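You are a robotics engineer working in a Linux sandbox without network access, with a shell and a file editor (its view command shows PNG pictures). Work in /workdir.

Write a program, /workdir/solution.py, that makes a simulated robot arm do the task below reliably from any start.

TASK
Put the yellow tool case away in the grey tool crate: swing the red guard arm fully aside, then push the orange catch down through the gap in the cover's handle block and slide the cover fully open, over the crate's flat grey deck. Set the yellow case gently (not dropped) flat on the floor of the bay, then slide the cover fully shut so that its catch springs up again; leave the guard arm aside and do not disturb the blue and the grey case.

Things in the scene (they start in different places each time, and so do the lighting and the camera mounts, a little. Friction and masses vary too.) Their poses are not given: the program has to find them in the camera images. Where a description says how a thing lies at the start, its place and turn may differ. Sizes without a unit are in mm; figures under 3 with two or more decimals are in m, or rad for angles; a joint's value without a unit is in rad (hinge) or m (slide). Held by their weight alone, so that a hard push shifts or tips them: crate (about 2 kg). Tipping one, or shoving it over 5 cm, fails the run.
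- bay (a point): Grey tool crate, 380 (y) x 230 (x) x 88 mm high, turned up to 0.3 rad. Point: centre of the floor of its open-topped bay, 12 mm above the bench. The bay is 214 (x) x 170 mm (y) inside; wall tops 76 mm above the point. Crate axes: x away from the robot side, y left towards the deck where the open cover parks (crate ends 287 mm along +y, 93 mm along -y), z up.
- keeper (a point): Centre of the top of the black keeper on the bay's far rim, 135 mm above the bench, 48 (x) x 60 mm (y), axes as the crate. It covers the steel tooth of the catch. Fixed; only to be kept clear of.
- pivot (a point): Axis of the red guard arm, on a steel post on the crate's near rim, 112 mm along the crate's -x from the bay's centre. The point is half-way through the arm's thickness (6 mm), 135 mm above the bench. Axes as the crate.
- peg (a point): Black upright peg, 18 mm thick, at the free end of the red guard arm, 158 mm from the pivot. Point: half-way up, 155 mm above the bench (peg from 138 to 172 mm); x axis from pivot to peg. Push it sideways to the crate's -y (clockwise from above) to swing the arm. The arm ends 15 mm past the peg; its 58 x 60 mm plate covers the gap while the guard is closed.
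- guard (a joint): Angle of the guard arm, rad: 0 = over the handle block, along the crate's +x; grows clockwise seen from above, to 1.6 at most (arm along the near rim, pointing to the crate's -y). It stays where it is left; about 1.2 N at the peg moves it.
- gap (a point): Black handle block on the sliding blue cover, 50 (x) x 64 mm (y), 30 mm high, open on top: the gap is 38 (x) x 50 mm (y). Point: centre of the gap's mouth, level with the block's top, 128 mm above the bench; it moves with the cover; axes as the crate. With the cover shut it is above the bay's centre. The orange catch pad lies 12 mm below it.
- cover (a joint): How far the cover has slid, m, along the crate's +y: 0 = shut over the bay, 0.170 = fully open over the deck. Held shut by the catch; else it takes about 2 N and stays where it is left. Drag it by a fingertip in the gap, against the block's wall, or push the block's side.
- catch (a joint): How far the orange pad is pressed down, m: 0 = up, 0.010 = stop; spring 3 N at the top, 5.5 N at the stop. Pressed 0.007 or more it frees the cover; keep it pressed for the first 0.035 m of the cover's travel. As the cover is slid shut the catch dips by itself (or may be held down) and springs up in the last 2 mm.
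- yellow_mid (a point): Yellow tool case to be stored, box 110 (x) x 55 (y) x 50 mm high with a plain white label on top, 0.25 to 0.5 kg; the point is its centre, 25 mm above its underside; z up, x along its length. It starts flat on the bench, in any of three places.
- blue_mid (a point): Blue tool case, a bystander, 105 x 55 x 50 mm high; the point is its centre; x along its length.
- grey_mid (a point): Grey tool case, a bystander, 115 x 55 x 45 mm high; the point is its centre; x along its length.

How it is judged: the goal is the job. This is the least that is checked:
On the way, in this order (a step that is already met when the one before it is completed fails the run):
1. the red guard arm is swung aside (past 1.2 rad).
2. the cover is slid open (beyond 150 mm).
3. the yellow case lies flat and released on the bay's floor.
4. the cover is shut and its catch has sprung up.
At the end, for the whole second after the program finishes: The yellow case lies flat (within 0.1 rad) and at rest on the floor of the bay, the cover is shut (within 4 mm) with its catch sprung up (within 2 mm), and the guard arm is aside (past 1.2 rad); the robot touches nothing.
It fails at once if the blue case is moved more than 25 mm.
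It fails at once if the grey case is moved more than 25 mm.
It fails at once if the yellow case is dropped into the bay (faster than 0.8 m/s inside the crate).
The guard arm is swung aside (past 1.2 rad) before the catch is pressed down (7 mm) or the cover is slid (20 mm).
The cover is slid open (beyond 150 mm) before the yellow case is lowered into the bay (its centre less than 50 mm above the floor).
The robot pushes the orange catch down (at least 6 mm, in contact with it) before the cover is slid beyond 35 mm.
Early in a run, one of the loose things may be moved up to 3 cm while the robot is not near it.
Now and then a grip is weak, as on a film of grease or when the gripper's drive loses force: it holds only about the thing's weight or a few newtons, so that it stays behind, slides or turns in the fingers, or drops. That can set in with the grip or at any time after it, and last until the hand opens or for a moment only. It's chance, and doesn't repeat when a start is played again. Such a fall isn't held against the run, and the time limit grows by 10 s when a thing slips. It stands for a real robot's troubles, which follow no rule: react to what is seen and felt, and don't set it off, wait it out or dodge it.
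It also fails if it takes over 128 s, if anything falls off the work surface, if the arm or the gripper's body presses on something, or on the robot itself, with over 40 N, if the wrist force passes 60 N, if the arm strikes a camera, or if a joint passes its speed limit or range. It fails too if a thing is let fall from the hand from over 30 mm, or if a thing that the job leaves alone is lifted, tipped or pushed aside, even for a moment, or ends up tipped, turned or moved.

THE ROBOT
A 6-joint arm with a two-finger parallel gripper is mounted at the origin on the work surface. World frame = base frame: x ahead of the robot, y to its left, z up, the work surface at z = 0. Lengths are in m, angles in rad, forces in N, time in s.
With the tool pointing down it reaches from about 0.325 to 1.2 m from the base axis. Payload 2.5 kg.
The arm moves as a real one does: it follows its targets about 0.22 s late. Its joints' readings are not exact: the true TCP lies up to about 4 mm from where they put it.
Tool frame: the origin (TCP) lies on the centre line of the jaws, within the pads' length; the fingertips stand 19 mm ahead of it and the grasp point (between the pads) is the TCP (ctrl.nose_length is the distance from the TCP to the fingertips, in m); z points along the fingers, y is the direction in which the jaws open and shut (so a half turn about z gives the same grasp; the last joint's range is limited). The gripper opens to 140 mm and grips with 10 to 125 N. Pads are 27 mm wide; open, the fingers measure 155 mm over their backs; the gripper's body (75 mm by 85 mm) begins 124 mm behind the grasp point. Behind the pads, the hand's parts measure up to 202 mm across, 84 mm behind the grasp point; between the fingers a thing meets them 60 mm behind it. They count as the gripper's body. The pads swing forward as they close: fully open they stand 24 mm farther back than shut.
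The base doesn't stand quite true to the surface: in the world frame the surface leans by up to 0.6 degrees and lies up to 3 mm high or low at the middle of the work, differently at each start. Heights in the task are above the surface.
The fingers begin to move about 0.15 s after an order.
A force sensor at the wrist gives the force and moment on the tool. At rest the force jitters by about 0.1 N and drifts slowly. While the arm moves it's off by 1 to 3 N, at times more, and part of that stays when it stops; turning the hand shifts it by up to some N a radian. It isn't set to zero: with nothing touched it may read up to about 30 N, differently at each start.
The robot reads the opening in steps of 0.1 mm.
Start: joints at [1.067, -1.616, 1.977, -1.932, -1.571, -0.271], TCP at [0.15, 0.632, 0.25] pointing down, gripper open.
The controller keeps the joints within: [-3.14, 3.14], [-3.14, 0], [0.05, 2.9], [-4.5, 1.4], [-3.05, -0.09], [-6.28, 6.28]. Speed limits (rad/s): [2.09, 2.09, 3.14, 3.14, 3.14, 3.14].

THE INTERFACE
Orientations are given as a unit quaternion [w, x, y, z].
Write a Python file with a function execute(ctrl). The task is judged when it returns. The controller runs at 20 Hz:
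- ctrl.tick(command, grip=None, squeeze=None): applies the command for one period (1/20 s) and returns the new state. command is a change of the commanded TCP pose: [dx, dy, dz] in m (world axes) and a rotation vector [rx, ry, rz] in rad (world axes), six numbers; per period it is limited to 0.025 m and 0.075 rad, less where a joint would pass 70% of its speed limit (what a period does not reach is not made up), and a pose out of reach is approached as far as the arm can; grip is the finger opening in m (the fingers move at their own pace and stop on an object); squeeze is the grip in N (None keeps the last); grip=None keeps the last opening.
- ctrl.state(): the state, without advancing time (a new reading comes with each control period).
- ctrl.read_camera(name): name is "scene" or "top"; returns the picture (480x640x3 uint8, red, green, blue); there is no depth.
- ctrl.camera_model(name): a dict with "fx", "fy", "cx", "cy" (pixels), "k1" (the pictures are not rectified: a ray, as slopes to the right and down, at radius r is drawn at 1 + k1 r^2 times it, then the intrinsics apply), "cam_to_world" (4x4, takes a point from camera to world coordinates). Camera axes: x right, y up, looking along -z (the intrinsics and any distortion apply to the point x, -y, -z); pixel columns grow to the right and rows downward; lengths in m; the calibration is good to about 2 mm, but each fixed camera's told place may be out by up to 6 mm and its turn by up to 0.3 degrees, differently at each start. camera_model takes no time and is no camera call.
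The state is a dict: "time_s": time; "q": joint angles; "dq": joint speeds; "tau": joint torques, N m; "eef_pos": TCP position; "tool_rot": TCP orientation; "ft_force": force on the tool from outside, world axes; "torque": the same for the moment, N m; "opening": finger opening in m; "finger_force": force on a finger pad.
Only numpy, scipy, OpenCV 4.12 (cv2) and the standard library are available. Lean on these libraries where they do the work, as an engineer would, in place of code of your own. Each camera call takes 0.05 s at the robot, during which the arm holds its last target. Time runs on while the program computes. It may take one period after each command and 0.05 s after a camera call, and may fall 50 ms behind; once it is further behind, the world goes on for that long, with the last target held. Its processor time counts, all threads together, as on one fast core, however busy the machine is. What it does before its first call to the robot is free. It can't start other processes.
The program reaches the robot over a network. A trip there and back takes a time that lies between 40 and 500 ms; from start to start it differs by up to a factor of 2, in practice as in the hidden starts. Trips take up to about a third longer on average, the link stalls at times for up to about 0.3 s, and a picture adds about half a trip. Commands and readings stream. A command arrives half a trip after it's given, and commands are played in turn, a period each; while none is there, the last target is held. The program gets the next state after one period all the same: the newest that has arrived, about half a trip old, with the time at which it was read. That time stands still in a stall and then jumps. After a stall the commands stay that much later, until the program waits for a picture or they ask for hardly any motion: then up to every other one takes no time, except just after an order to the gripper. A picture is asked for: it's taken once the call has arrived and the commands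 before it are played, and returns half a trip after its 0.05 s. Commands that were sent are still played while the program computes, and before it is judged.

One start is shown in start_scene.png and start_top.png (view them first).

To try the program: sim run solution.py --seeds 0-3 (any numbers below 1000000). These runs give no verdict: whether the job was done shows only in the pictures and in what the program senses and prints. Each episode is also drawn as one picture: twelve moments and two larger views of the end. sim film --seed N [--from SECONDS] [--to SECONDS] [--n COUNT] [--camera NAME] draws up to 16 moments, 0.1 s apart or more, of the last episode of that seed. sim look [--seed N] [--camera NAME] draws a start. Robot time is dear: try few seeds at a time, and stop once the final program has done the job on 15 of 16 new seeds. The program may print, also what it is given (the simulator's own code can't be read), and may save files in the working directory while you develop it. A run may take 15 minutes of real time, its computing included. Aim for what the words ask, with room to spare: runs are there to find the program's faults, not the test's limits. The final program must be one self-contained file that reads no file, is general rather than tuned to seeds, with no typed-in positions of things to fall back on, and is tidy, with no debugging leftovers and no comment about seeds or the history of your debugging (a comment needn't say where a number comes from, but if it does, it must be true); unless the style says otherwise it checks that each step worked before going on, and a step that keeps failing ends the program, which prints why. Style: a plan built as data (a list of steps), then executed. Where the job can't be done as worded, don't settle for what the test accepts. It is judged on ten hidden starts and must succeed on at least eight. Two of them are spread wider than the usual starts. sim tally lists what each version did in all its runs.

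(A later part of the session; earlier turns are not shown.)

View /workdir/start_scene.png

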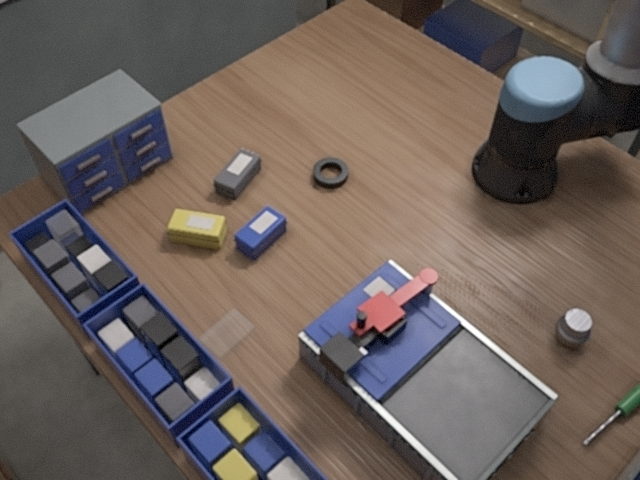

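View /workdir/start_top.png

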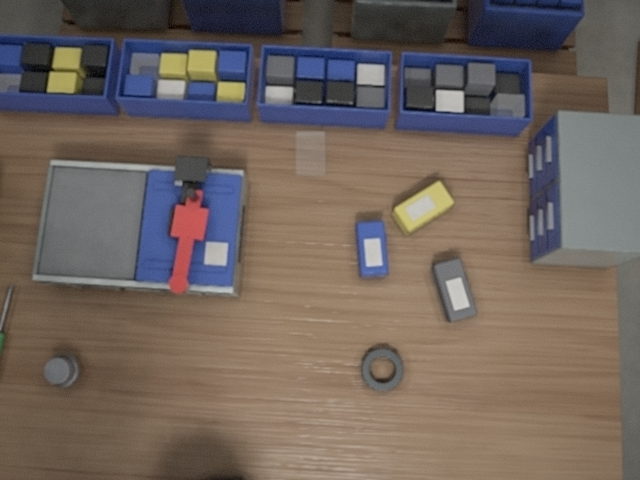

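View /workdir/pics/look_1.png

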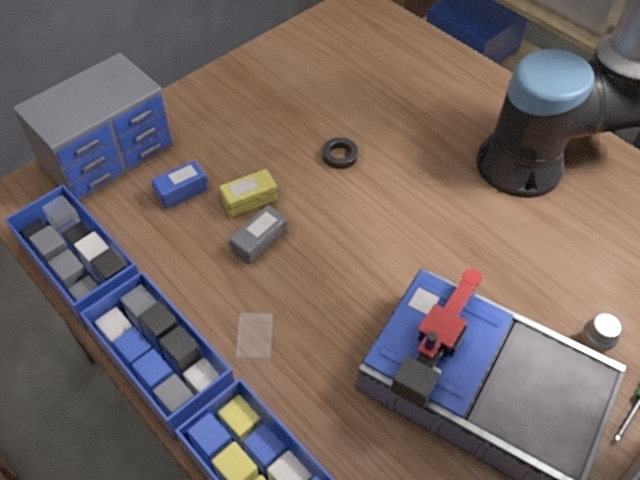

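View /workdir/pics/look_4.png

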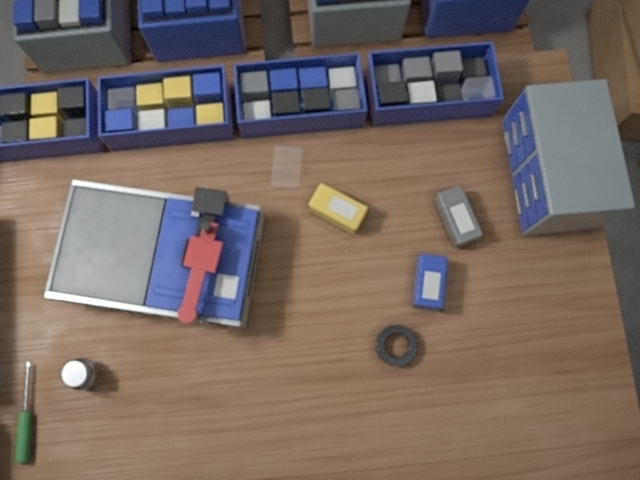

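```bash
cd /workdir; mkdir -p data; cat > grab.py <<'E'
import numpy as np, pickle, os, time
def execute(ctrl):
    d={'state':ctrl.state(),'nose':ctrl.nose_length}
    for n in ('top','scene'):
        d[n]=[ctrl.read_camera(n) for _ in range(2)]; d[n+'_m']=ctrl.camera_model(n)
    d['t']=ctrl.state()['time_s']
    k='%08d'%(abs(int(np.array(d['top_m']['cam_to_world'])[0,3]*1e8))%10**8)
    pickle.dump(d,open('data/%s.pkl'%k,'wb'))
    print(k,d['t'])
E
sim run grab.py --seeds 0-11; ls data; python3 -c "
import pickle,glob,numpy as np
np.set_printoptions(precision=4,suppress=True)
for f in sorted(glob.glob('data/*.pkl'))[:2]:
    d=pickle.load(open(f,'rb')); print(d['state'],d['nose'],d['top_m'],d['scene_m'])
"
```

```text
seed 0: ran (3.51 s)
  peaks (forces smoothed over 0.04 s; joint_speed as a share of its limit): {'wrist_N': 0.04, 'joint_speed': 0.0}
  printed:
    29412915 2.0417
seed 1: ran (2.69 s)
  peaks (forces smoothed over 0.04 s; joint_speed as a share of its limit): {'wrist_N': 0.04, 'joint_speed': 0.0}
  printed:
    28681560 1.2917
seed 2: ran (3.33 s)
  peaks (forces smoothed over 0.04 s; joint_speed as a share of its limit): {'wrist_N': 0.03, 'joint_speed': 0.0}
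  printed:
    28562221 1.8833
seed 3: ran (2.77 s)
  peaks (forces smoothed over 0.04 s; joint_speed as a share of its limit): {'wrist_N': 0.03, 'joint_speed': 0.0}
  printed:
    28837229 1.3667
seed 4: ran (2.62 s)
  peaks (forces smoothed over 0.04 s; joint_speed as a share of its limit): {'wrist_N': 0.03, 'joint_speed': 0.0}
  printed:
    28487694 1.225
seed 5: ran (2.78 s)
  peaks (forces smoothed over 0.04 s; joint_speed as a share of its limit): {'wrist_N': 0.03, 'joint_speed': 0.0}
  printed:
    28659316 1.375
seed 6: ran (3.0 s)
  peaks (forces smoothed over 0.04 s; joint_speed as a share of its limit): {'wrist_N': 0.04, 'joint_speed': 0.0}
  printed:
    32244400 1.575
seed 7: ran (2.78 s)
  peaks (forces smoothed over 0.04 s; joint_speed as a share of its limit): {'wrist_N': 0.03, 'joint_speed': 0.0}
  printed:
    26739992 1.3667
seed 8: ran (2.83 s)
  peaks (forces smoothed over 0.04 s; joint_speed as a share of its limit): {'wrist_N': 0.03, 'joint_speed': 0.0}
  printed:
    31271760 1.4167
seed 9: ran (2.82 s)
  peaks (forces smoothed over 0.04 s; joint_speed as a share of its limit): {'wrist_N': 0.03, 'joint_speed': 0.0}
  printed:
    29524980 1.4083
seed 10: ran (2.98 s)
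  peaks (forces smoothed over 0.04 s; joint_speed as a share of its limit): {'wrist_N': 0.03, 'joint_speed': 0.0}
  printed:
    32183173 1.5583
seed 11: ran (3.22 s)
  peaks (forces smoothed over 0.04 s; joint_speed as a share of its limit): {'wrist_N': 0.03, 'joint_speed': 0.0}
  printed:
    27846098 1.775
12 run
26739992.pkl
27846098.pkl
28487694.pkl
28562221.pkl
28659316.pkl
28681560.pkl
28837229.pkl
29412915.pkl
29524980.pkl
31271760.pkl
32183173.pkl
32244400.pkl
{'time_s': 0.0, 'q': array([ 1.067 , -1.6163,  1.9774, -1.9319, -1.5708, -0.271 ]), 'dq': array([-0.0001, -0.0001,  0.0004, -0.0001,  0.001 , -0.0009]), 'tau': array([  0.3295, -41.2371, -44.5221,  -4.2147,  -0.0269,  -0.0375]), 'eef_pos': array([0.15  , 0.6325, 0.2502]), 'tool_rot': array([-0.    ,  0.7844,  0.6202,  0.    ]), 'ft_force': array([ 2.3421, -7.8246,  0.8654]), 'torque': array([-0.1589, -0.0521,  0.0099]), 'finger_force': 0.0, 'opening': 0.140008} 0.019 {'fx': 625.798936461513, 'fy': 625.798936461513, 'cx': 317.0650679213491, 'cy': 238.74496834122337, 'k1': -0.0562872832063558, 'cam_to_world': array([[ 0.1046,  0.9663, -0.2351,  0.2674],
       [-0.9945,  0.1016, -0.0249, -0.1508],
       [-0.0002,  0.2364,  0.9716,  1.2393],
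       [ 0.    ,  0.    ,  0.    ,  1.    ]])} {'fx': 657.9954051145405, 'fy': 657.9954051145405, 'cx': 307.83008917241364, 'cy': 231.5772657732153, 'k1': -0.042678203405762796, 'cam_to_world': array([[-0.7464, -0.5385,  0.391 ,  1.0117],
       [ 0.6654, -0.5934,  0.453 ,  0.4057],
       [-0.012 ,  0.5983,  0.8012,  1.0858],
       [ 0.    ,  0.    ,  0.    ,  1.    ]])}
{'time_s': 0.0, 'q': array([ 1.067 , -1.6163,  1.9774, -1.9319, -1.5708, -0.271 ]), 'dq': array([ 0.0004, -0.0002, -0.0014, -0.0011, -0.0008, -0.0001]), 'tau': array([  0.156 , -40.4498, -44.7251,  -4.2426,   0.0159,  -0.0569]), 'eef_pos': array([0.15  , 0.6325, 0.2502]), 'tool_rot': array([-0.    ,  0.7844,  0.6202,  0.    ]), 'ft_force': array([-6.5412,  4.1827, -5.0065]), 'torque': array([-0.0647, -0.0402,  0.0582]), 'finger_force': 0.0, 'opening': 0.140008} 0.019 {'fx': 625.798936461513, 'fy': 625.798936461513, 'cx': 317.0650679213491, 'cy': 238.74496834122337, 'k1': -0.0562872832063558, 'cam_to_world': array([[ 0.0578,  0.9737, -0.2202,  0.2785],
       [-0.9983,  0.0569, -0.0104, -0.1353],
       [ 0.0024,  0.2204,  0.9754,  1.2621],
       [ 0.    ,  0.    ,  0.    ,  1.    ]])} {'fx': 657.9954051145405, 'fy': 657.9954051145405, 'cx': 307.83008917241364, 'cy': 231.5772657732153, 'k1': -0.042678203405762796, 'cam_to_world': array([[-0.7601, -0.516 ,  0.3948,  1.013 ],
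       [ 0.6498, -0.6015,  0.4648,  0.4517],
       [-0.0023,  0.6098,  0.7925,  1.0991],
       [ 0.    ,  0.    ,  0.    ,  1.    ]])}
```

```bash
cd /workdir; i=0; for k in 29412915 28681560 28562221 28837229 28487694 28659316 32244400 26739992 31271760 29524980 32183173 27846098; do mv data/$k.pkl data/s$(printf %02d $i).pkl; i=$((i+1)); done
python3 -c "
import pickle,glob,numpy as np,cv2
D=[pickle.load(open(f,'rb')) for f in sorted(glob.glob('data/s*.pkl'))]
for n in ('top','scene'):
    im=np.vstack([np.hstack([D[r*3+c][n][0] for c in range(3)]) for r in range(4)])
    cv2.imwrite('pics/all_%s.png'%n,im[...,::-1])
"
```

View /workdir/pics/all_top.png

View /workdir/pics/all_scene.png

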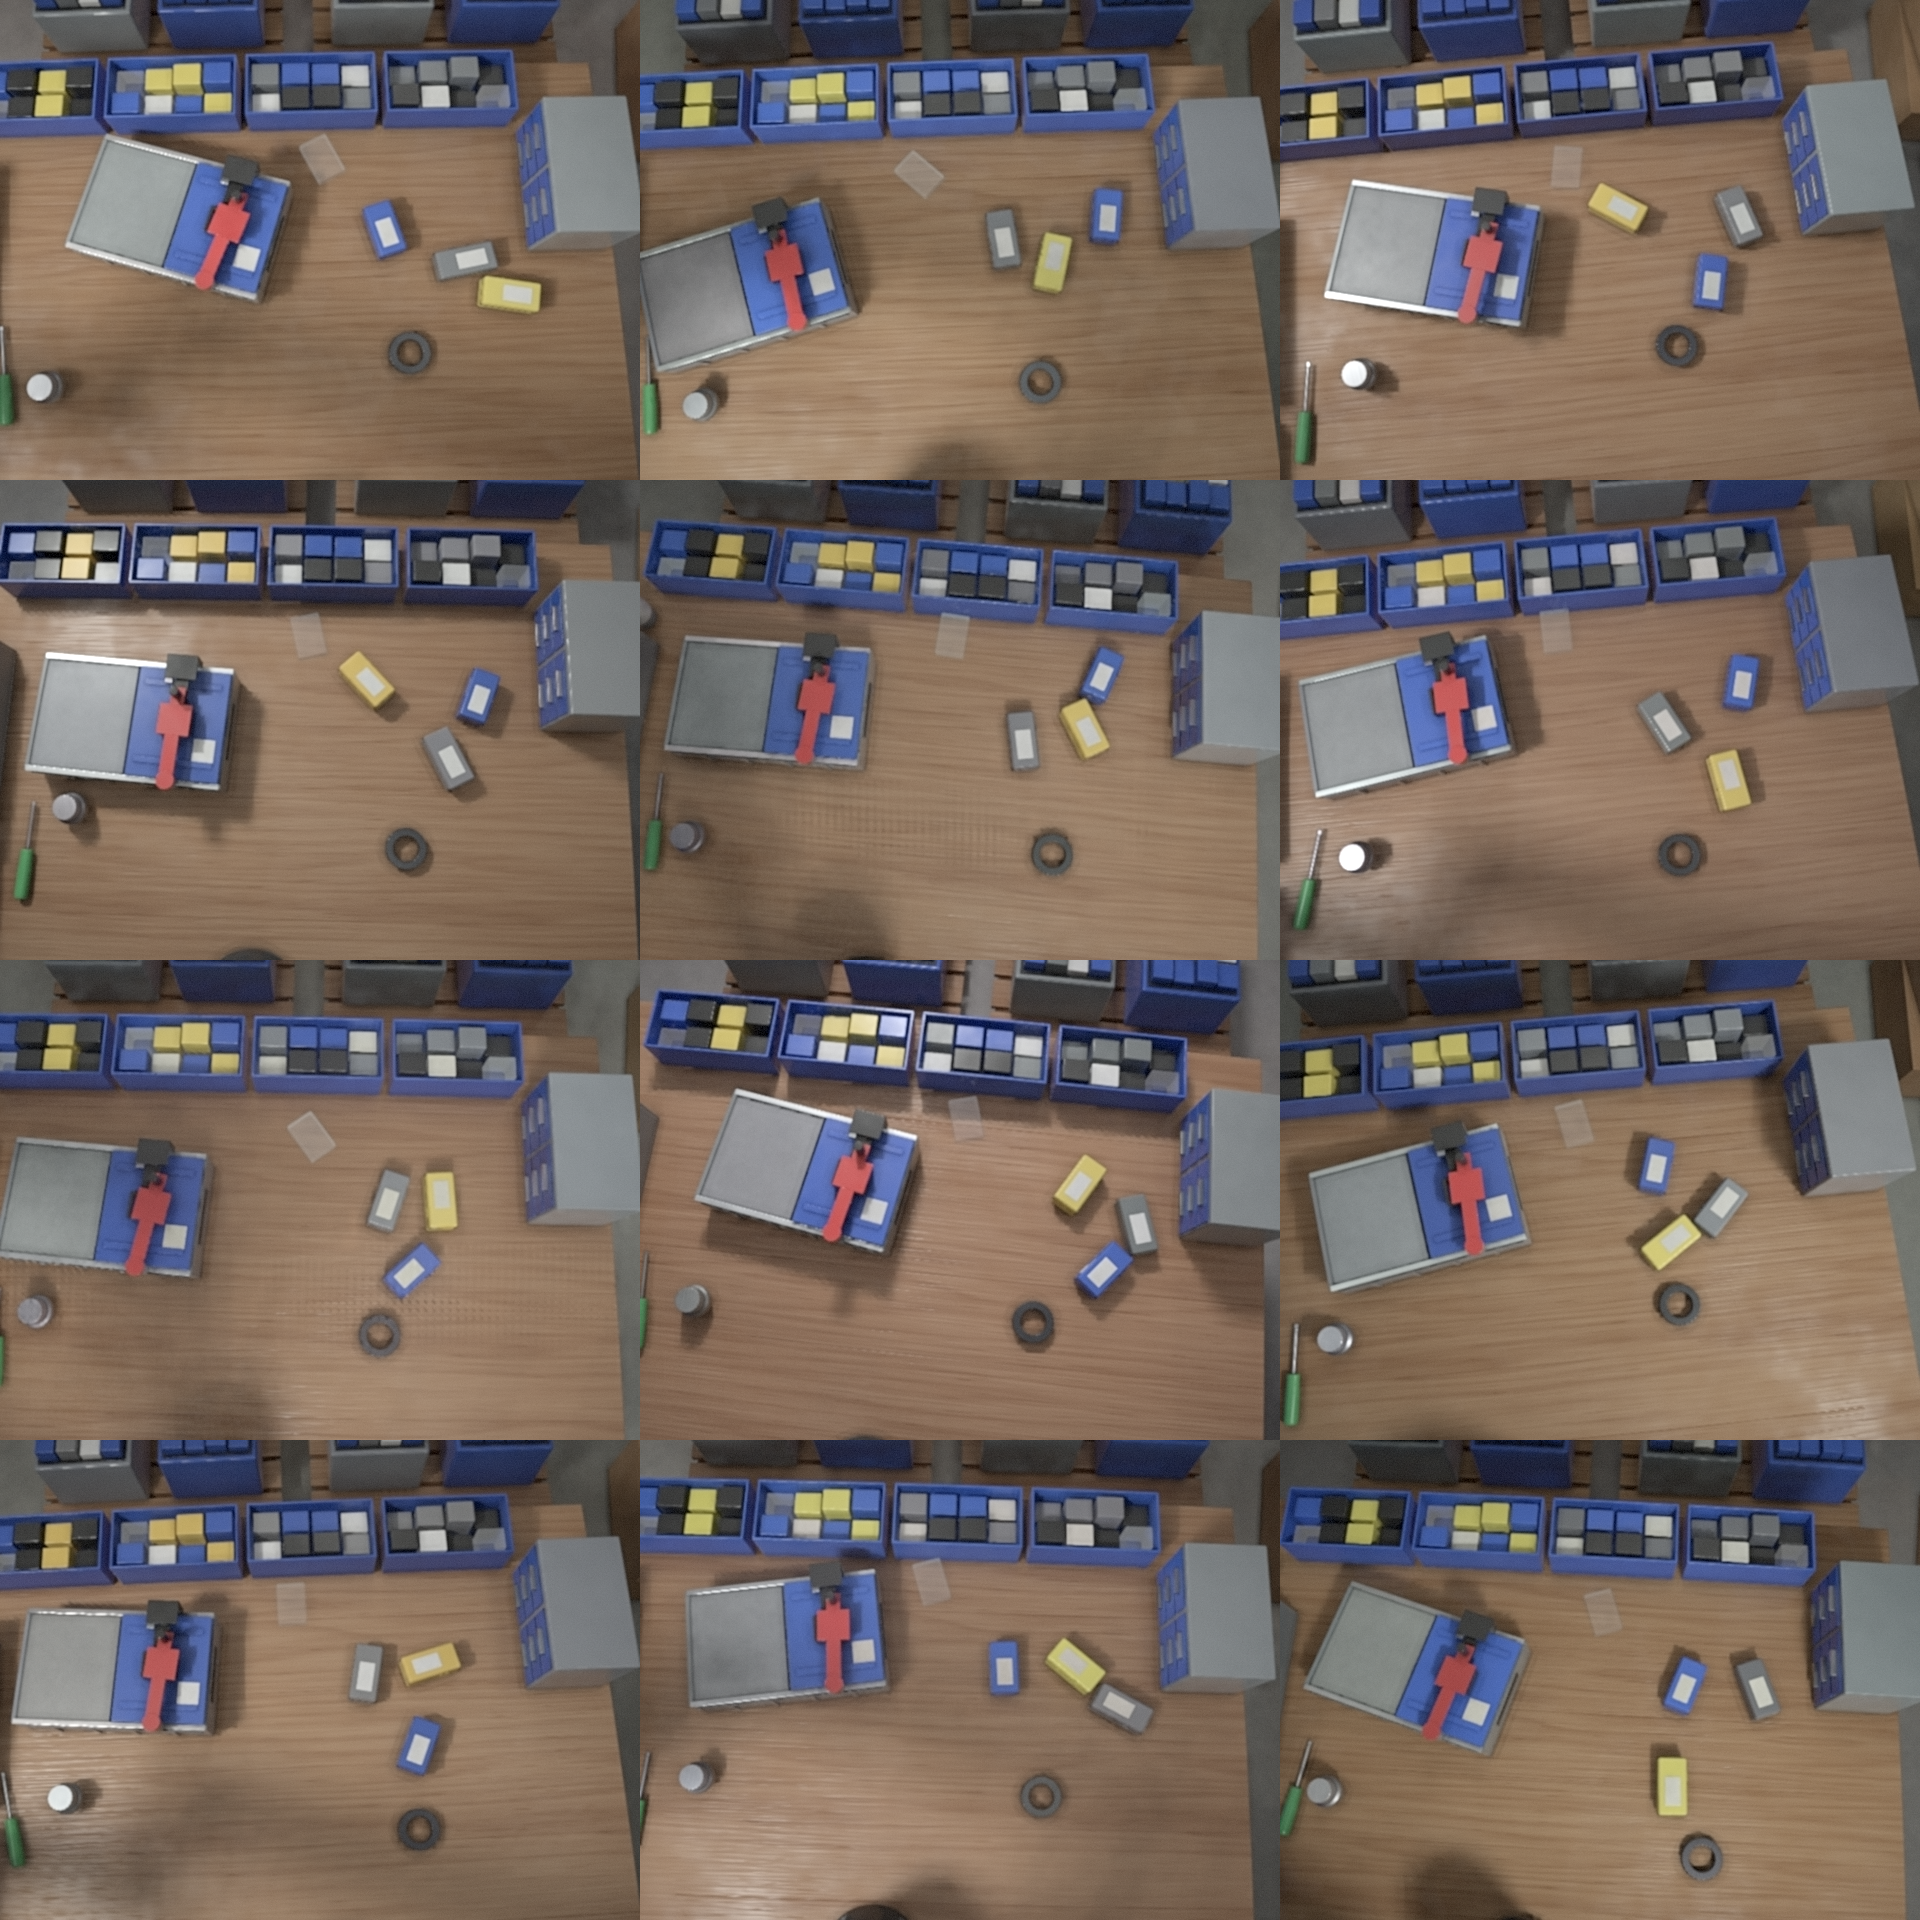

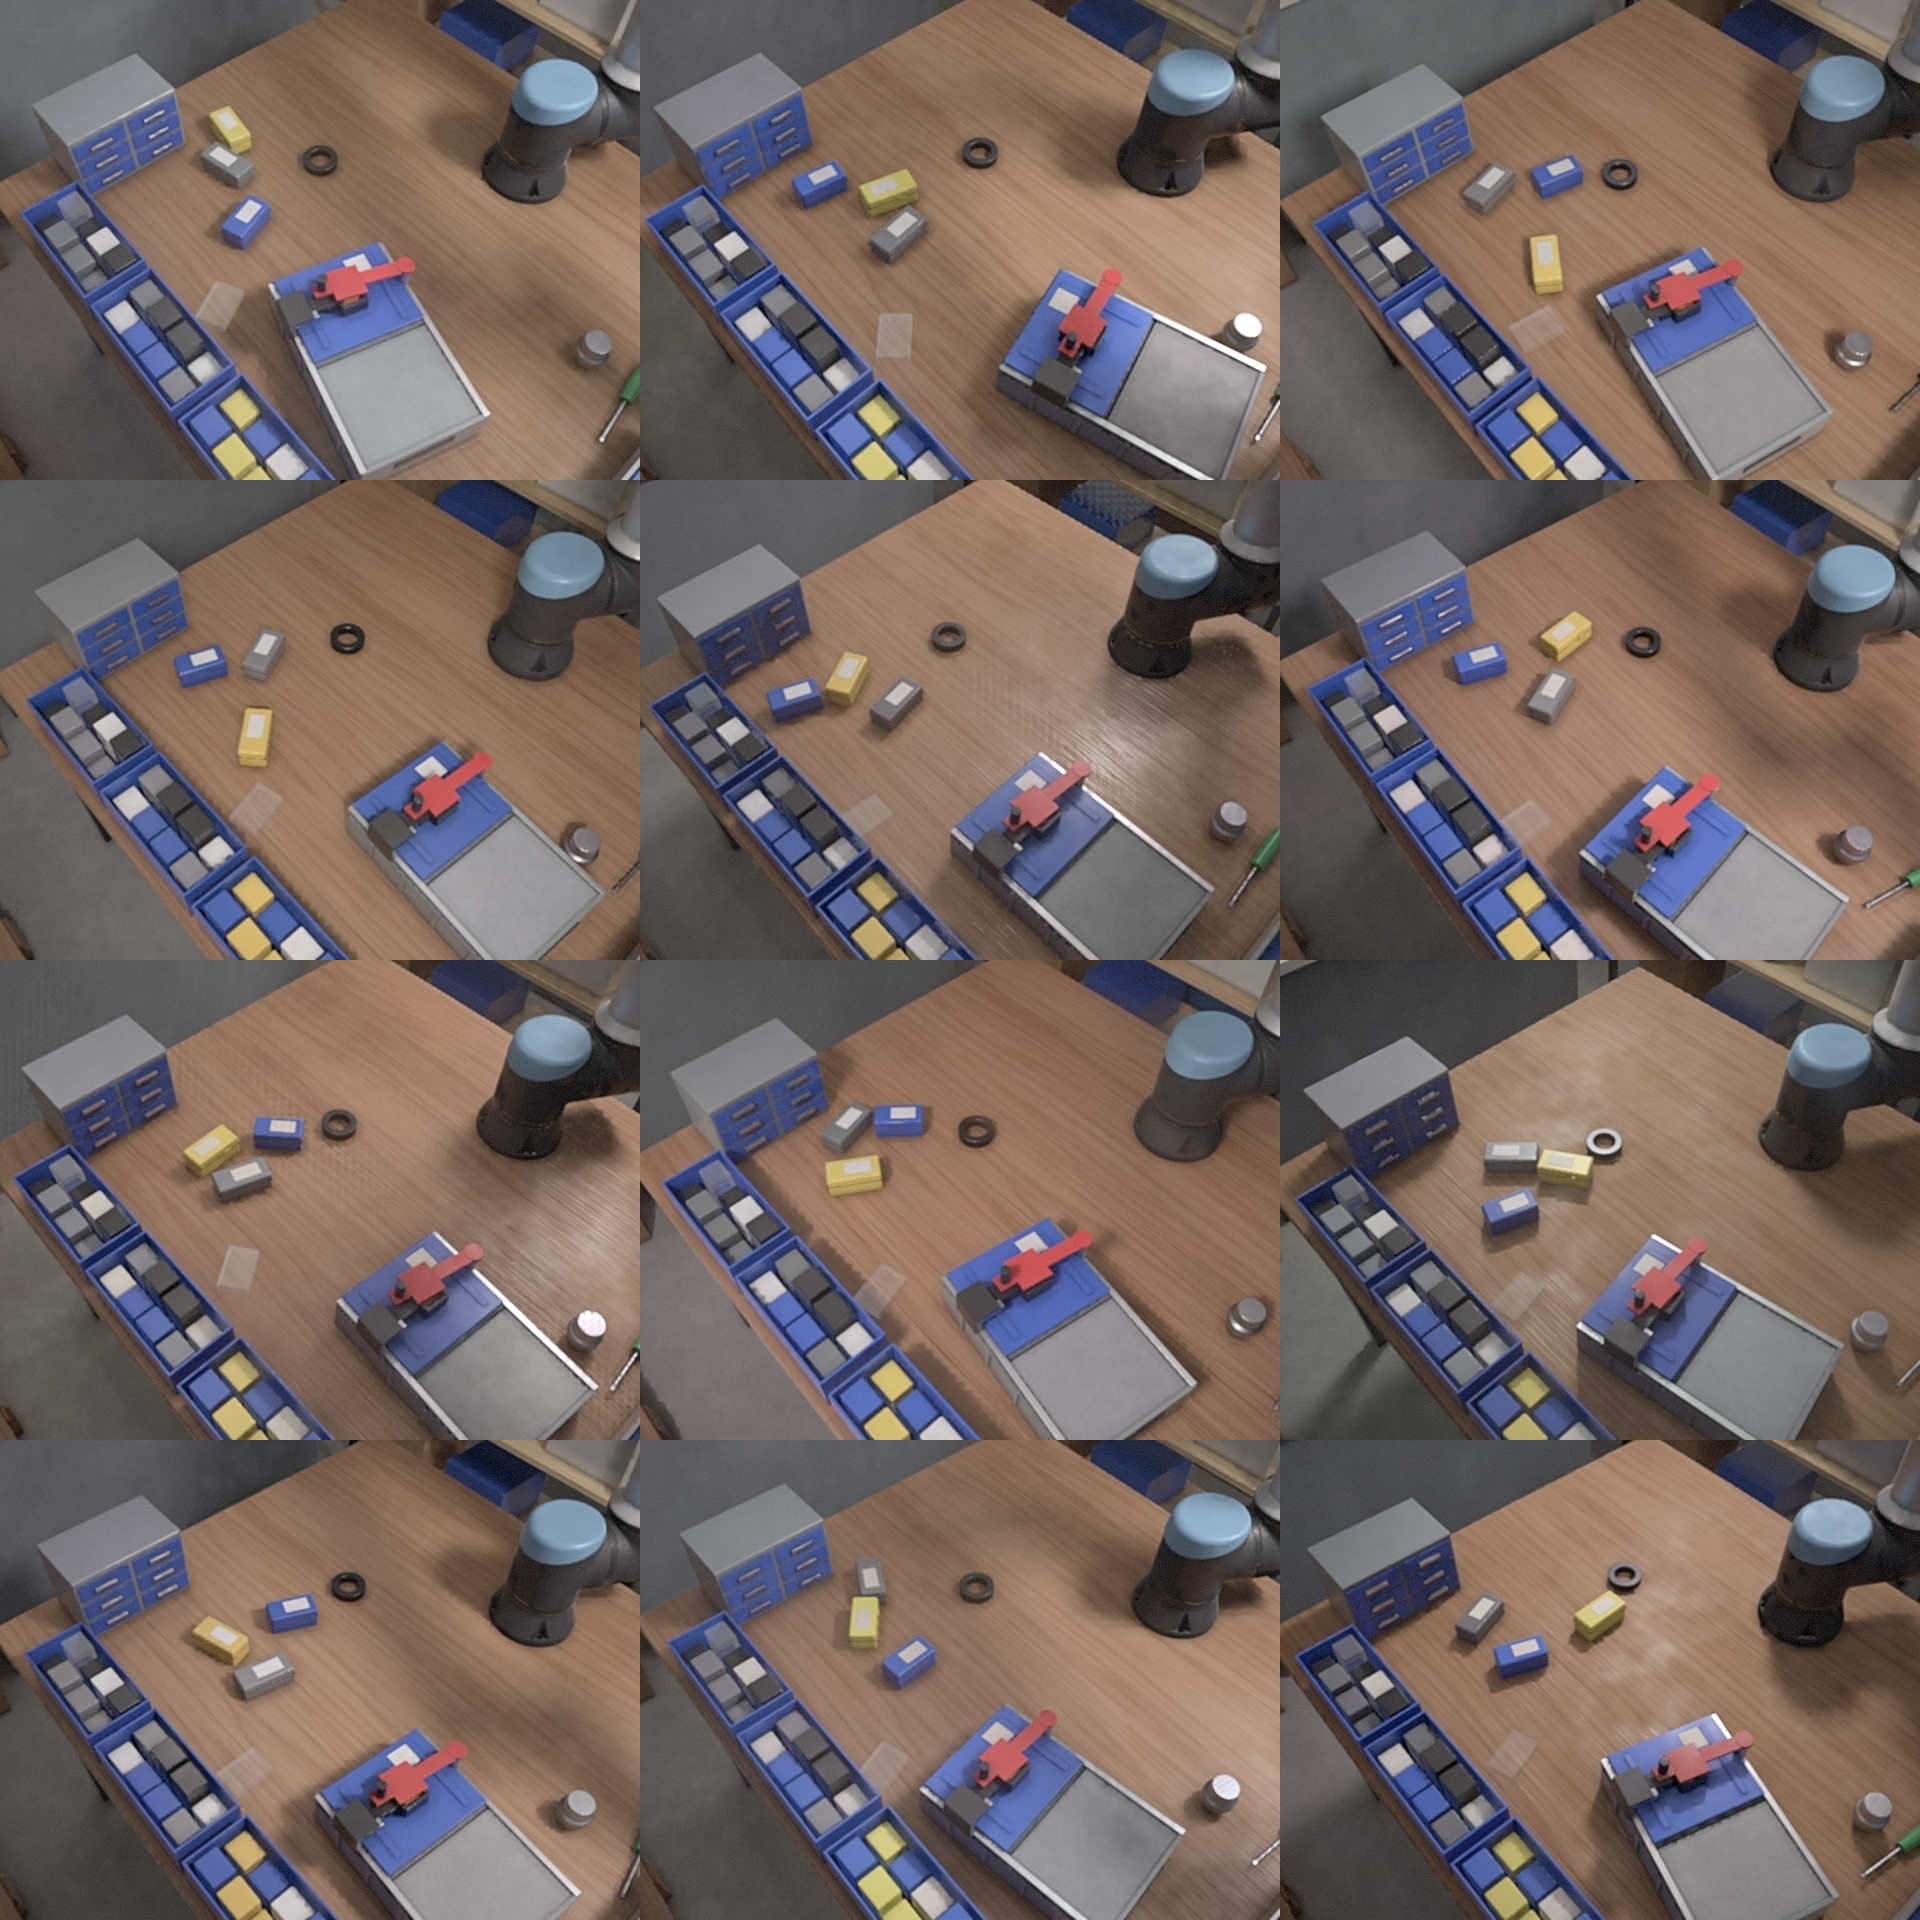

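```bash
cd /workdir; cat > dev.py <<'E'
import pickle,glob,numpy as np,cv2
np.set_printoptions(precision=4,suppress=True,linewidth=160)
D=[pickle.load(open(f,'rb')) for f in sorted(glob.glob('data/s*.pkl'))]
def proj(m,P):
    T=np.array(m['cam_to_world']); c=(P-T[:3,3])@T[:3,:3]
    x=c[...,0]/-c[...,2]; y=c[...,1]/c[...,2]; k=1+m['k1']*(x*x+y*y)
    return np.stack([m['fx']*x*k+m['cx'],m['fy']*y*k+m['cy']],-1)
def rect(im,m,c,yaw,z,xr,yr,res):
    X,Y=np.meshgrid(np.arange(xr[1],xr[0],-res),np.arange(yr[1],yr[0],-res),indexing='ij')
    P=np.stack([c[0]+X*np.cos(yaw)-Y*np.sin(yaw),c[1]+X*np.sin(yaw)+Y*np.cos(yaw),0*X+z],-1)
    uv=proj(m,P).astype(np.float32)
    return cv2.remap(im,uv[...,0],uv[...,1],cv2.INTER_CUBIC)
E
python3 -c "
from dev import *
d=D[10]
av=lambda d,n:np.mean(d[n],0).astype(np.uint8)
a=np.hstack([rect(av(d,n),d[n+'_m'],(0,0),0,0.05,(0.1,1.0),(-0.8,0.6),0.0015) for n in('top','scene')])
cv2.imwrite('pics/a.png',a[...,::-1])
a=np.hstack([cv2.resize(av(D[10],'top')[110:280,110:280],None,fx=5,fy=5,interpolation=cv2.INTER_CUBIC),cv2.resize(av(D[1],'scene')[260:430,350:520],None,fx=5,fy=5,interpolation=cv2.INTER_CUBIC)])
b=np.hstack([cv2.resize(av(D[10],'top')[160:330,345:515],None,fx=5,fy=5,interpolation=cv2.INTER_CUBIC),cv2.resize(av(D[1],'scene')[120:290,140:310],None,fx=5,fy=5,interpolation=cv2.INTER_CUBIC)])
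cv2.imwrite('pics/b.png',np.vstack([a,b])[...,::-1])
"
```

View /workdir/pics/a.png

View /workdir/pics/b.png

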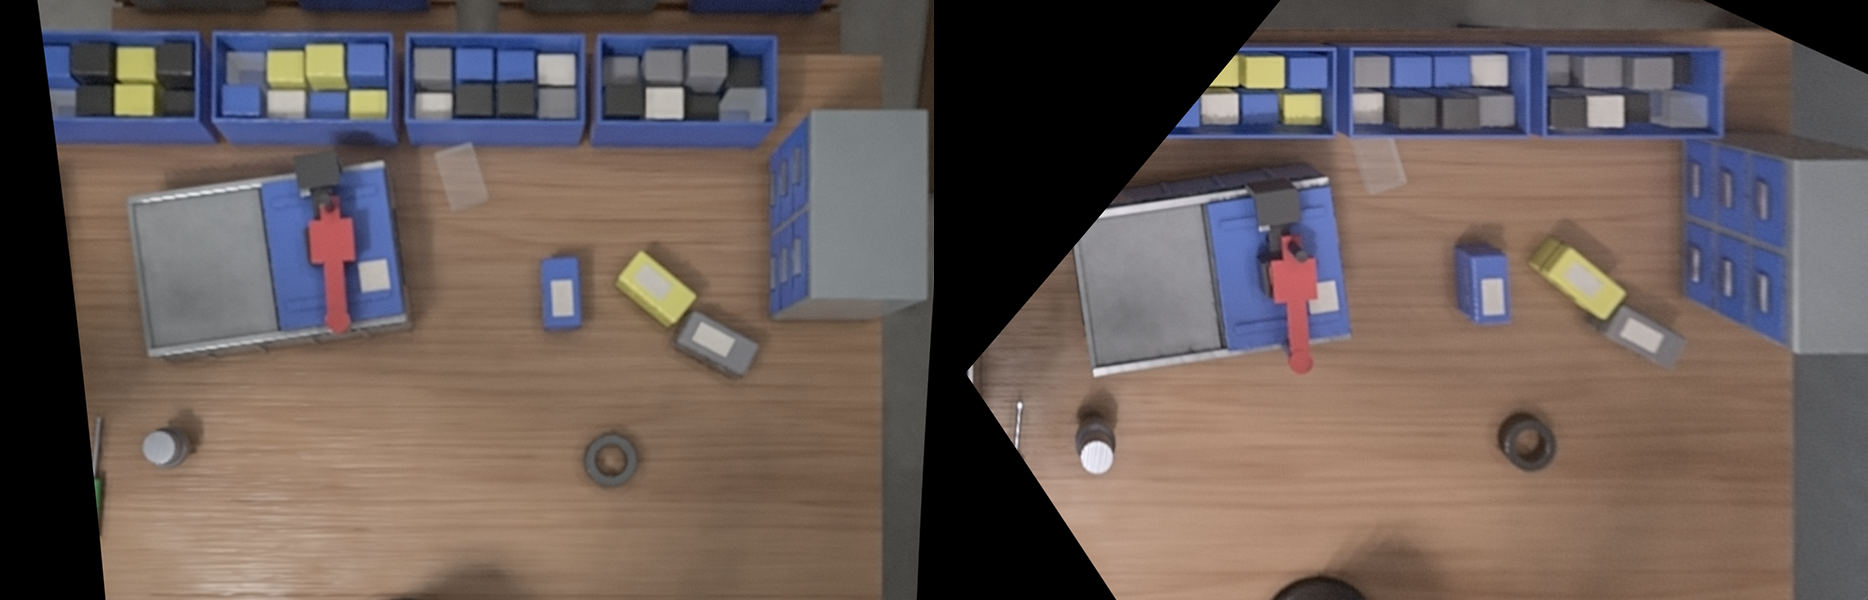

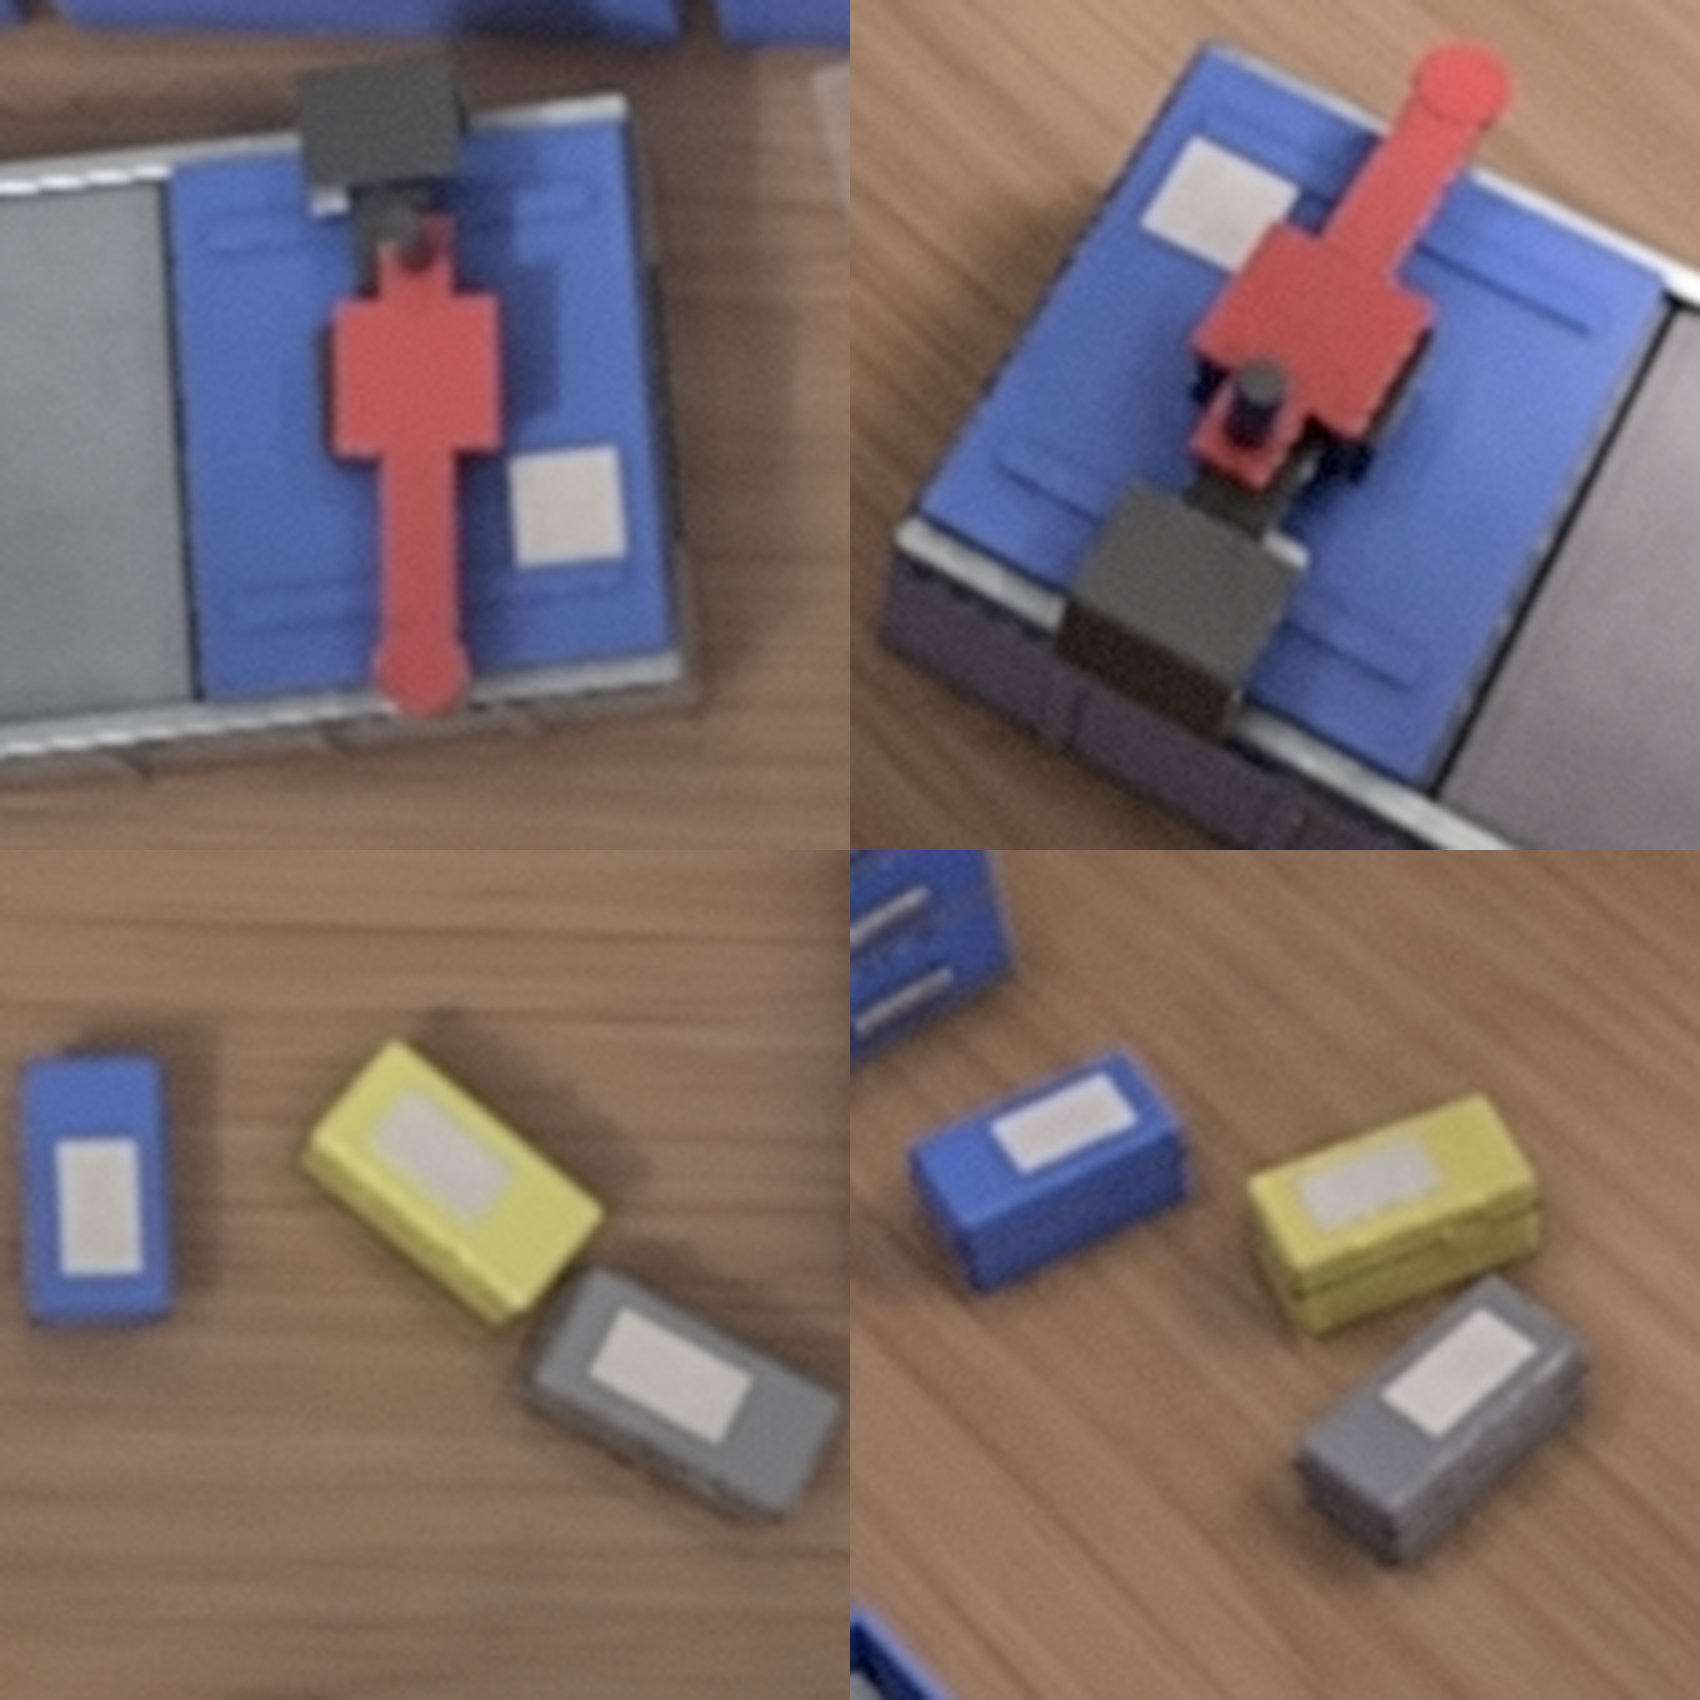

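```bash
cd /workdir; cat > m1.py <<'E'
from dev import *
out={}
for i,d in enumerate(D):
  for n in ('top','scene'):
    im=np.mean(d[n],0).astype(np.uint8); m=d[n+'_m']
    r=rect(im,m,(0,0),0,0.098,(0.3,0.9),(-0.3,0.5),0.001).astype(int)
    red=((r[...,0]-r[...,1]>50)&(r[...,1]-r[...,2]<15)).astype(np.uint8)
    N,L,S,C=cv2.connectedComponentsWithStats(red); k=1+S[1:,4].argmax(); c=C[k]
    b=cv2.morphologyEx((r[...,2]-r[...,0]>35).astype(np.uint8),cv2.MORPH_OPEN,np.ones((3,3)))
    N,L,S,C=cv2.connectedComponentsWithStats(b)
    ks=[k for k in range(1,N) if np.linalg.norm(C[k]-c)<100 and S[k,4]>300]
    rr,cc=np.nonzero(np.isin(L,ks)); P=np.c_[900-rr,500-cc].astype(np.float32)
    (x,y),(w,h),a=cv2.minAreaRect(P)
    if a>45: a-=90; w,h=h,w
    print(i,n,'%.1f %.1f  %.1f %.1f  %.2f'%(x,y,w,h,a))
    for z in (0.098,0.138):
        out.setdefault((n,z),[]).append(rect(im,m,(x/1e3,y/1e3),np.radians(a),z,(-.16,.16),(-.12,.12),0.0005))
ims=[]
for k,v in out.items():
    a=np.median(v,0).astype(np.uint8).copy()
    for t in range(0,640,40): a[t,::4]=255
    for t in range(0,480,40): a[::4,t]=255
    ims.append(a)
cv2.imwrite('pics/a.png',np.hstack(ims)[...,::-1])
E
python3 m1.py
```

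View /workdir/pics/a.png

```text
0 top 578.3 25.0  216.5 183.5  -17.06
0 scene 562.6 24.1  220.6 180.6  -16.55
1 top 503.8 193.2  216.2 182.4  15.50
1 scene 514.9 188.3  215.9 178.2  15.38
2 top 537.9 77.0  216.6 182.4  -14.04
2 scene 531.0 84.9  217.8 178.3  -14.04
3 top 512.2 144.3  213.4 180.1  -4.44
3 scene 517.0 150.1  214.0 178.2  -4.36
4 top 559.9 147.2  213.0 179.5  0.56
4 scene 561.9 150.4  208.4 177.2  0.78
5 top 601.6 130.9  217.1 182.7  7.98
5 scene 602.3 129.9  217.5 180.5  8.51
6 top 525.4 168.3  214.6 181.0  -3.96
6 scene 533.5 170.2  210.2 175.6  -4.24
7 top 560.4 78.2  215.7 183.1  -9.33
7 scene 558.1 81.9  217.8 178.7  -9.46
8 top 585.5 96.1  215.2 180.6  9.70
8 scene 592.6 99.8  211.3 175.6  9.59
9 top 592.2 159.2  213.8 180.2  -4.57
9 scene 585.4 164.8  215.1 178.2  -4.45
10 top 615.7 93.2  215.8 181.9  7.77
10 scene 618.2 99.6  216.3 179.6  8.39
11 top 525.3 141.0  215.8 181.8  -16.01
11 scene 534.4 142.6  211.9 177.6  -16.11
```

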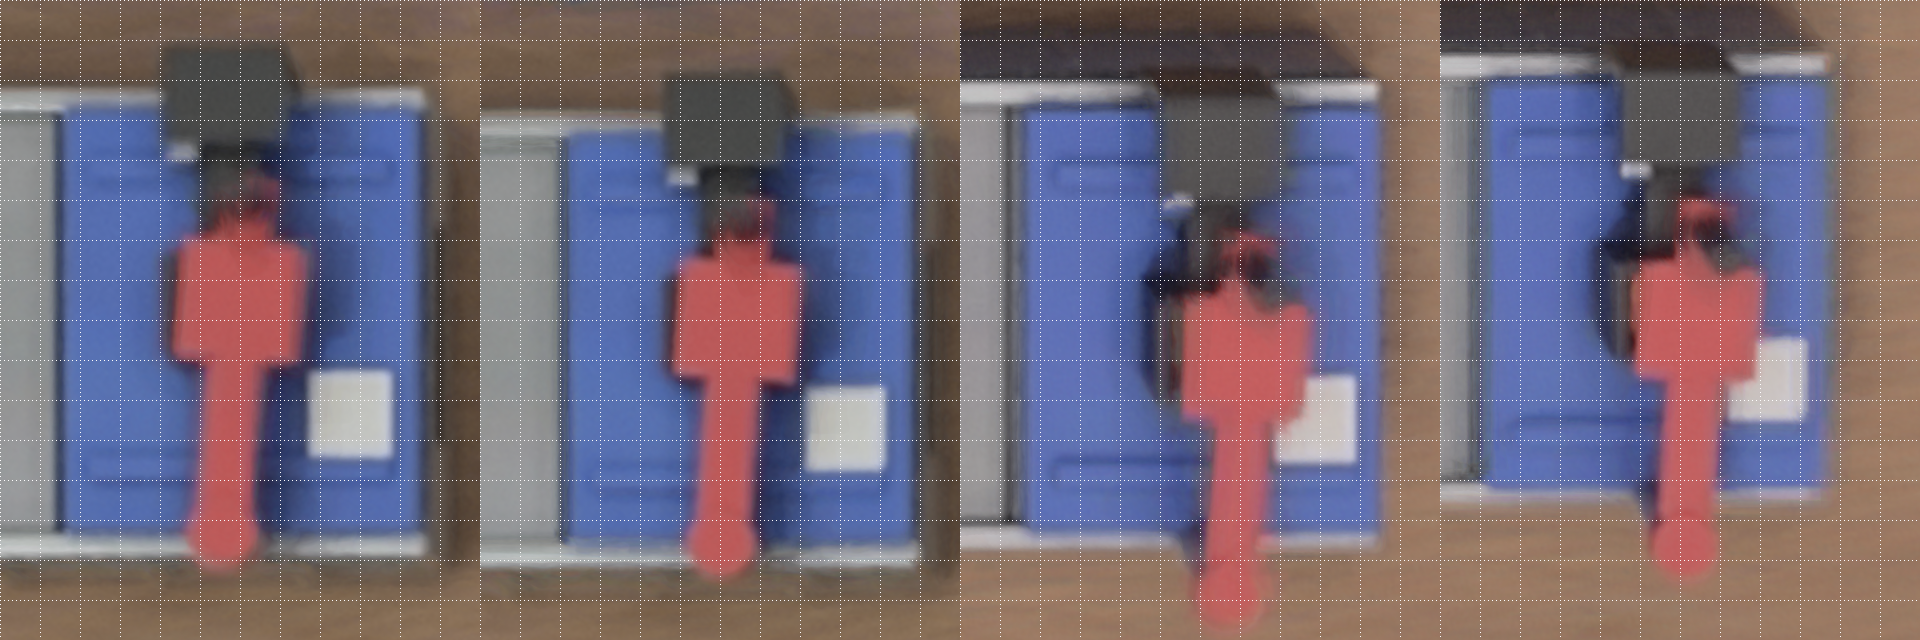

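```bash
cd /workdir; cat > m2.py <<'E'
from dev import *
from scipy.optimize import least_squares
from scipy.ndimage import map_coordinates, gaussian_filter1d
import subprocess
init={}
for l in subprocess.run(['python3','m1.py'],capture_output=True,text=True).stdout.splitlines():
    t=l.split(); init[int(t[0]),t[1]]=[float(t[2])/1e3,float(t[3])/1e3,np.radians(float(t[6])),0.06]
def Rz(a): return np.array([[np.cos(a),-np.sin(a),0],[np.sin(a),np.cos(a),0],[0,0,1]])
def seg(a,b,z,n,ch):
    t=np.linspace(.12,.88,n)[:,None]; a=np.array(a);b=np.array(b); d=(b-a)/np.linalg.norm(b-a)
    return np.c_[a+t*(b-a),np.full(n,z),np.tile([d[1],-d[0],0,ch],(n,1))]
names='cx0 cx1 cy0 cy1 cz lx0 lx1 ly0 ly1 lz aw hub hubz pl pw'.split()
g0=np.array([-106,106,-89,89,98,-68,-26,-76,-34,98,14,17,140,29,30])/1e3
def model(p,g):
    cx0,cx1,cy0,cy1,cz,lx0,lx1,ly0,ly1,lz,aw,hub,hz,pl,pw=g
    c=[(cx0,cy0),(cx1,cy0),(cx1,cy1),(cx0,cy1)]; l=[(lx0,ly0),(lx0,ly1),(lx1,ly1),(lx1,ly0)]
    E=[seg(c[i],c[(i+1)%4],cz,24,1) for i in range(4)]+[seg(l[i],l[(i+1)%4],lz,8,1) for i in range(4)]
    a,b=.112-pl,.112+pl
    o=[(.015,-aw),(a,-aw),(a,-pw),(b,-pw),(b,-aw)]
    G=[]
    for i,n in enumerate((12,3,12,3)):
        G+=[seg(o[i],o[i+1],.138,n,0),seg(np.multiply(o[i+1],(1,-1)),np.multiply(o[i],(1,-1)),.138,n,0)]
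    t=np.linspace(1.4,2*np.pi-1.4,12); G.append(np.c_[hub*np.cos(t),hub*np.sin(t),0*t+hz,np.cos(t),np.sin(t),0*t,0*t])
    G=np.vstack(G); R=Rz(-p[3]); G[:,:3]=G[:,:3]@R.T+[-.112,0,0]; G[:,3:6]=G[:,3:6]@R.T
    E=np.vstack(E+[G]); R=Rz(p[2])
    return E[:,:3]@R.T+[p[0],p[1],0],E[:,3:6]@R.T,E[:,6]
def match(F,m,P,N,ch,reach):
    uv=proj(m,P); T=np.cross([0,0,1],N); t=proj(m,P+1e-3*T)-uv; n=np.c_[t[:,1],-t[:,0]]; n/=np.linalg.norm(n,axis=1)[:,None]
    n*=np.sign(((proj(m,P+1e-3*N)-uv)*n).sum(1))[:,None]
    s=np.arange(-reach-2,reach+2.01,.1); q=uv[:,None]+s[None,:,None]*n[:,None]
    pr=map_coordinates(F,[q[...,1],q[...,0],ch[:,None]+0*s],order=1)
    gr=-gaussian_filter1d(pr,7,order=1)[:,20:-20]*10; k=gr.argmax(1); ok=(gr.max(1)>12)&(k>0)&(k<gr.shape[1]-1)
    return uv+s[20:-20][k][:,None]*n,n,ok
V=[]
for (i,n),p in init.items():
    im=np.mean(D[i][n],0); V.append([np.dstack([im[...,0]-im[...,1],im[...,2]-im[...,0]]),D[i][n+'_m'],np.array(p)])
g=g0.copy()
res=lambda v,p,g,M:((proj(v[1],model(p,g)[0])-M[0])*M[1]).sum(1)*M[2]
for it,reach in enumerate((7,4,2.5,2,2,2,2,2,2,2)):
    Ms=[]
    for v in V:
        M=match(v[0],v[1],*model(v[2],g),reach); Ms.append(M)
        v[2]=least_squares(lambda p:res(v,p,g,M),v[2],loss='cauchy',f_scale=reach/4,x_scale=[1,1,10,10]).x
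    if it>1:
        g=least_squares(lambda g:np.concatenate([res(v,v[2],g,M) for v,M in zip(V,Ms)]),g,loss='cauchy',f_scale=.5,max_nfev=3).x
print(dict(zip(names,(g*1e3).round(1).tolist())))
for k in range(12):
    a,b=V[2*k][2],V[2*k+1][2]; print(a,(b-a)*1e3,[ (int(Ms[j][2].sum()),float(np.std(res(V[j],V[j][2],g,Ms[j])).round(2))) for j in (2*k,2*k+1)])
E
python3 m2.py
```

```text
{'cx0': -107.1, 'cx1': 106.9, 'cy0': -89.3, 'cy1': 89.5, 'cz': 98.3, 'lx0': -69.9, 'lx1': -25.9, 'ly0': -75.6, 'ly1': -33.5, 'lz': 100.6, 'aw': 14.0, 'hub': 16.5, 'hubz': 138.8, 'pl': 29.9, 'pw': 31.1}
[ 0.578   0.0244 -0.2934  0.0951] [-15.0766  -2.0676   4.1892   5.6178] [(170, 0.19), (156, 0.34)]
[0.5052 0.1926 0.2685 0.0364] [ 9.6352 -5.4632  0.2397 -0.856 ] [(176, 0.16), (166, 0.37)]
[ 0.5379  0.0761 -0.2447  0.0693] [-6.0985  7.159   2.0276 -0.4902] [(151, 0.27), (161, 0.42)]
[ 0.5128  0.1435 -0.0783  0.0081] [3.5703 5.9485 3.5394 0.676 ] [(136, 0.18), (167, 0.21)]
[0.561  0.1466 0.0054 0.0705] [-1.184   1.8171 12.5574  1.6848] [(173, 0.21), (66, 0.15)]
[0.602  0.1303 0.1409 0.0798] [ 0.1311 -1.414   8.5909 -1.6132] [(166, 0.18), (169, 0.3)]
[ 0.5263  0.1672 -0.0755  0.1121] [5.4031 1.7808 5.3956 1.6388] [(163, 0.17), (81, 0.15)]
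[ 0.5607  0.0772 -0.1588  0.0357] [-3.7044  3.476  -5.5122  3.9141] [(166, 0.25), (166, 0.3)]
[0.5862 0.0956 0.1688 0.0986] [6.0485 2.8728 6.3604 0.2075] [(176, 0.15), (86, 0.24)]
[ 0.5928  0.1588 -0.0827  0.0657] [-7.5368  4.9197  5.635  -0.7201] [(165, 0.17), (166, 0.35)]
[0.6159 0.0925 0.1399 0.0677] [ 1.263   6.2079  2.794  -0.8108] [(166, 0.17), (153, 0.29)]
[ 0.5257  0.1408 -0.2834  0.0143] [8.035  0.6645 2.3983 2.6705] [(173, 0.2), (124, 0.23)]
```

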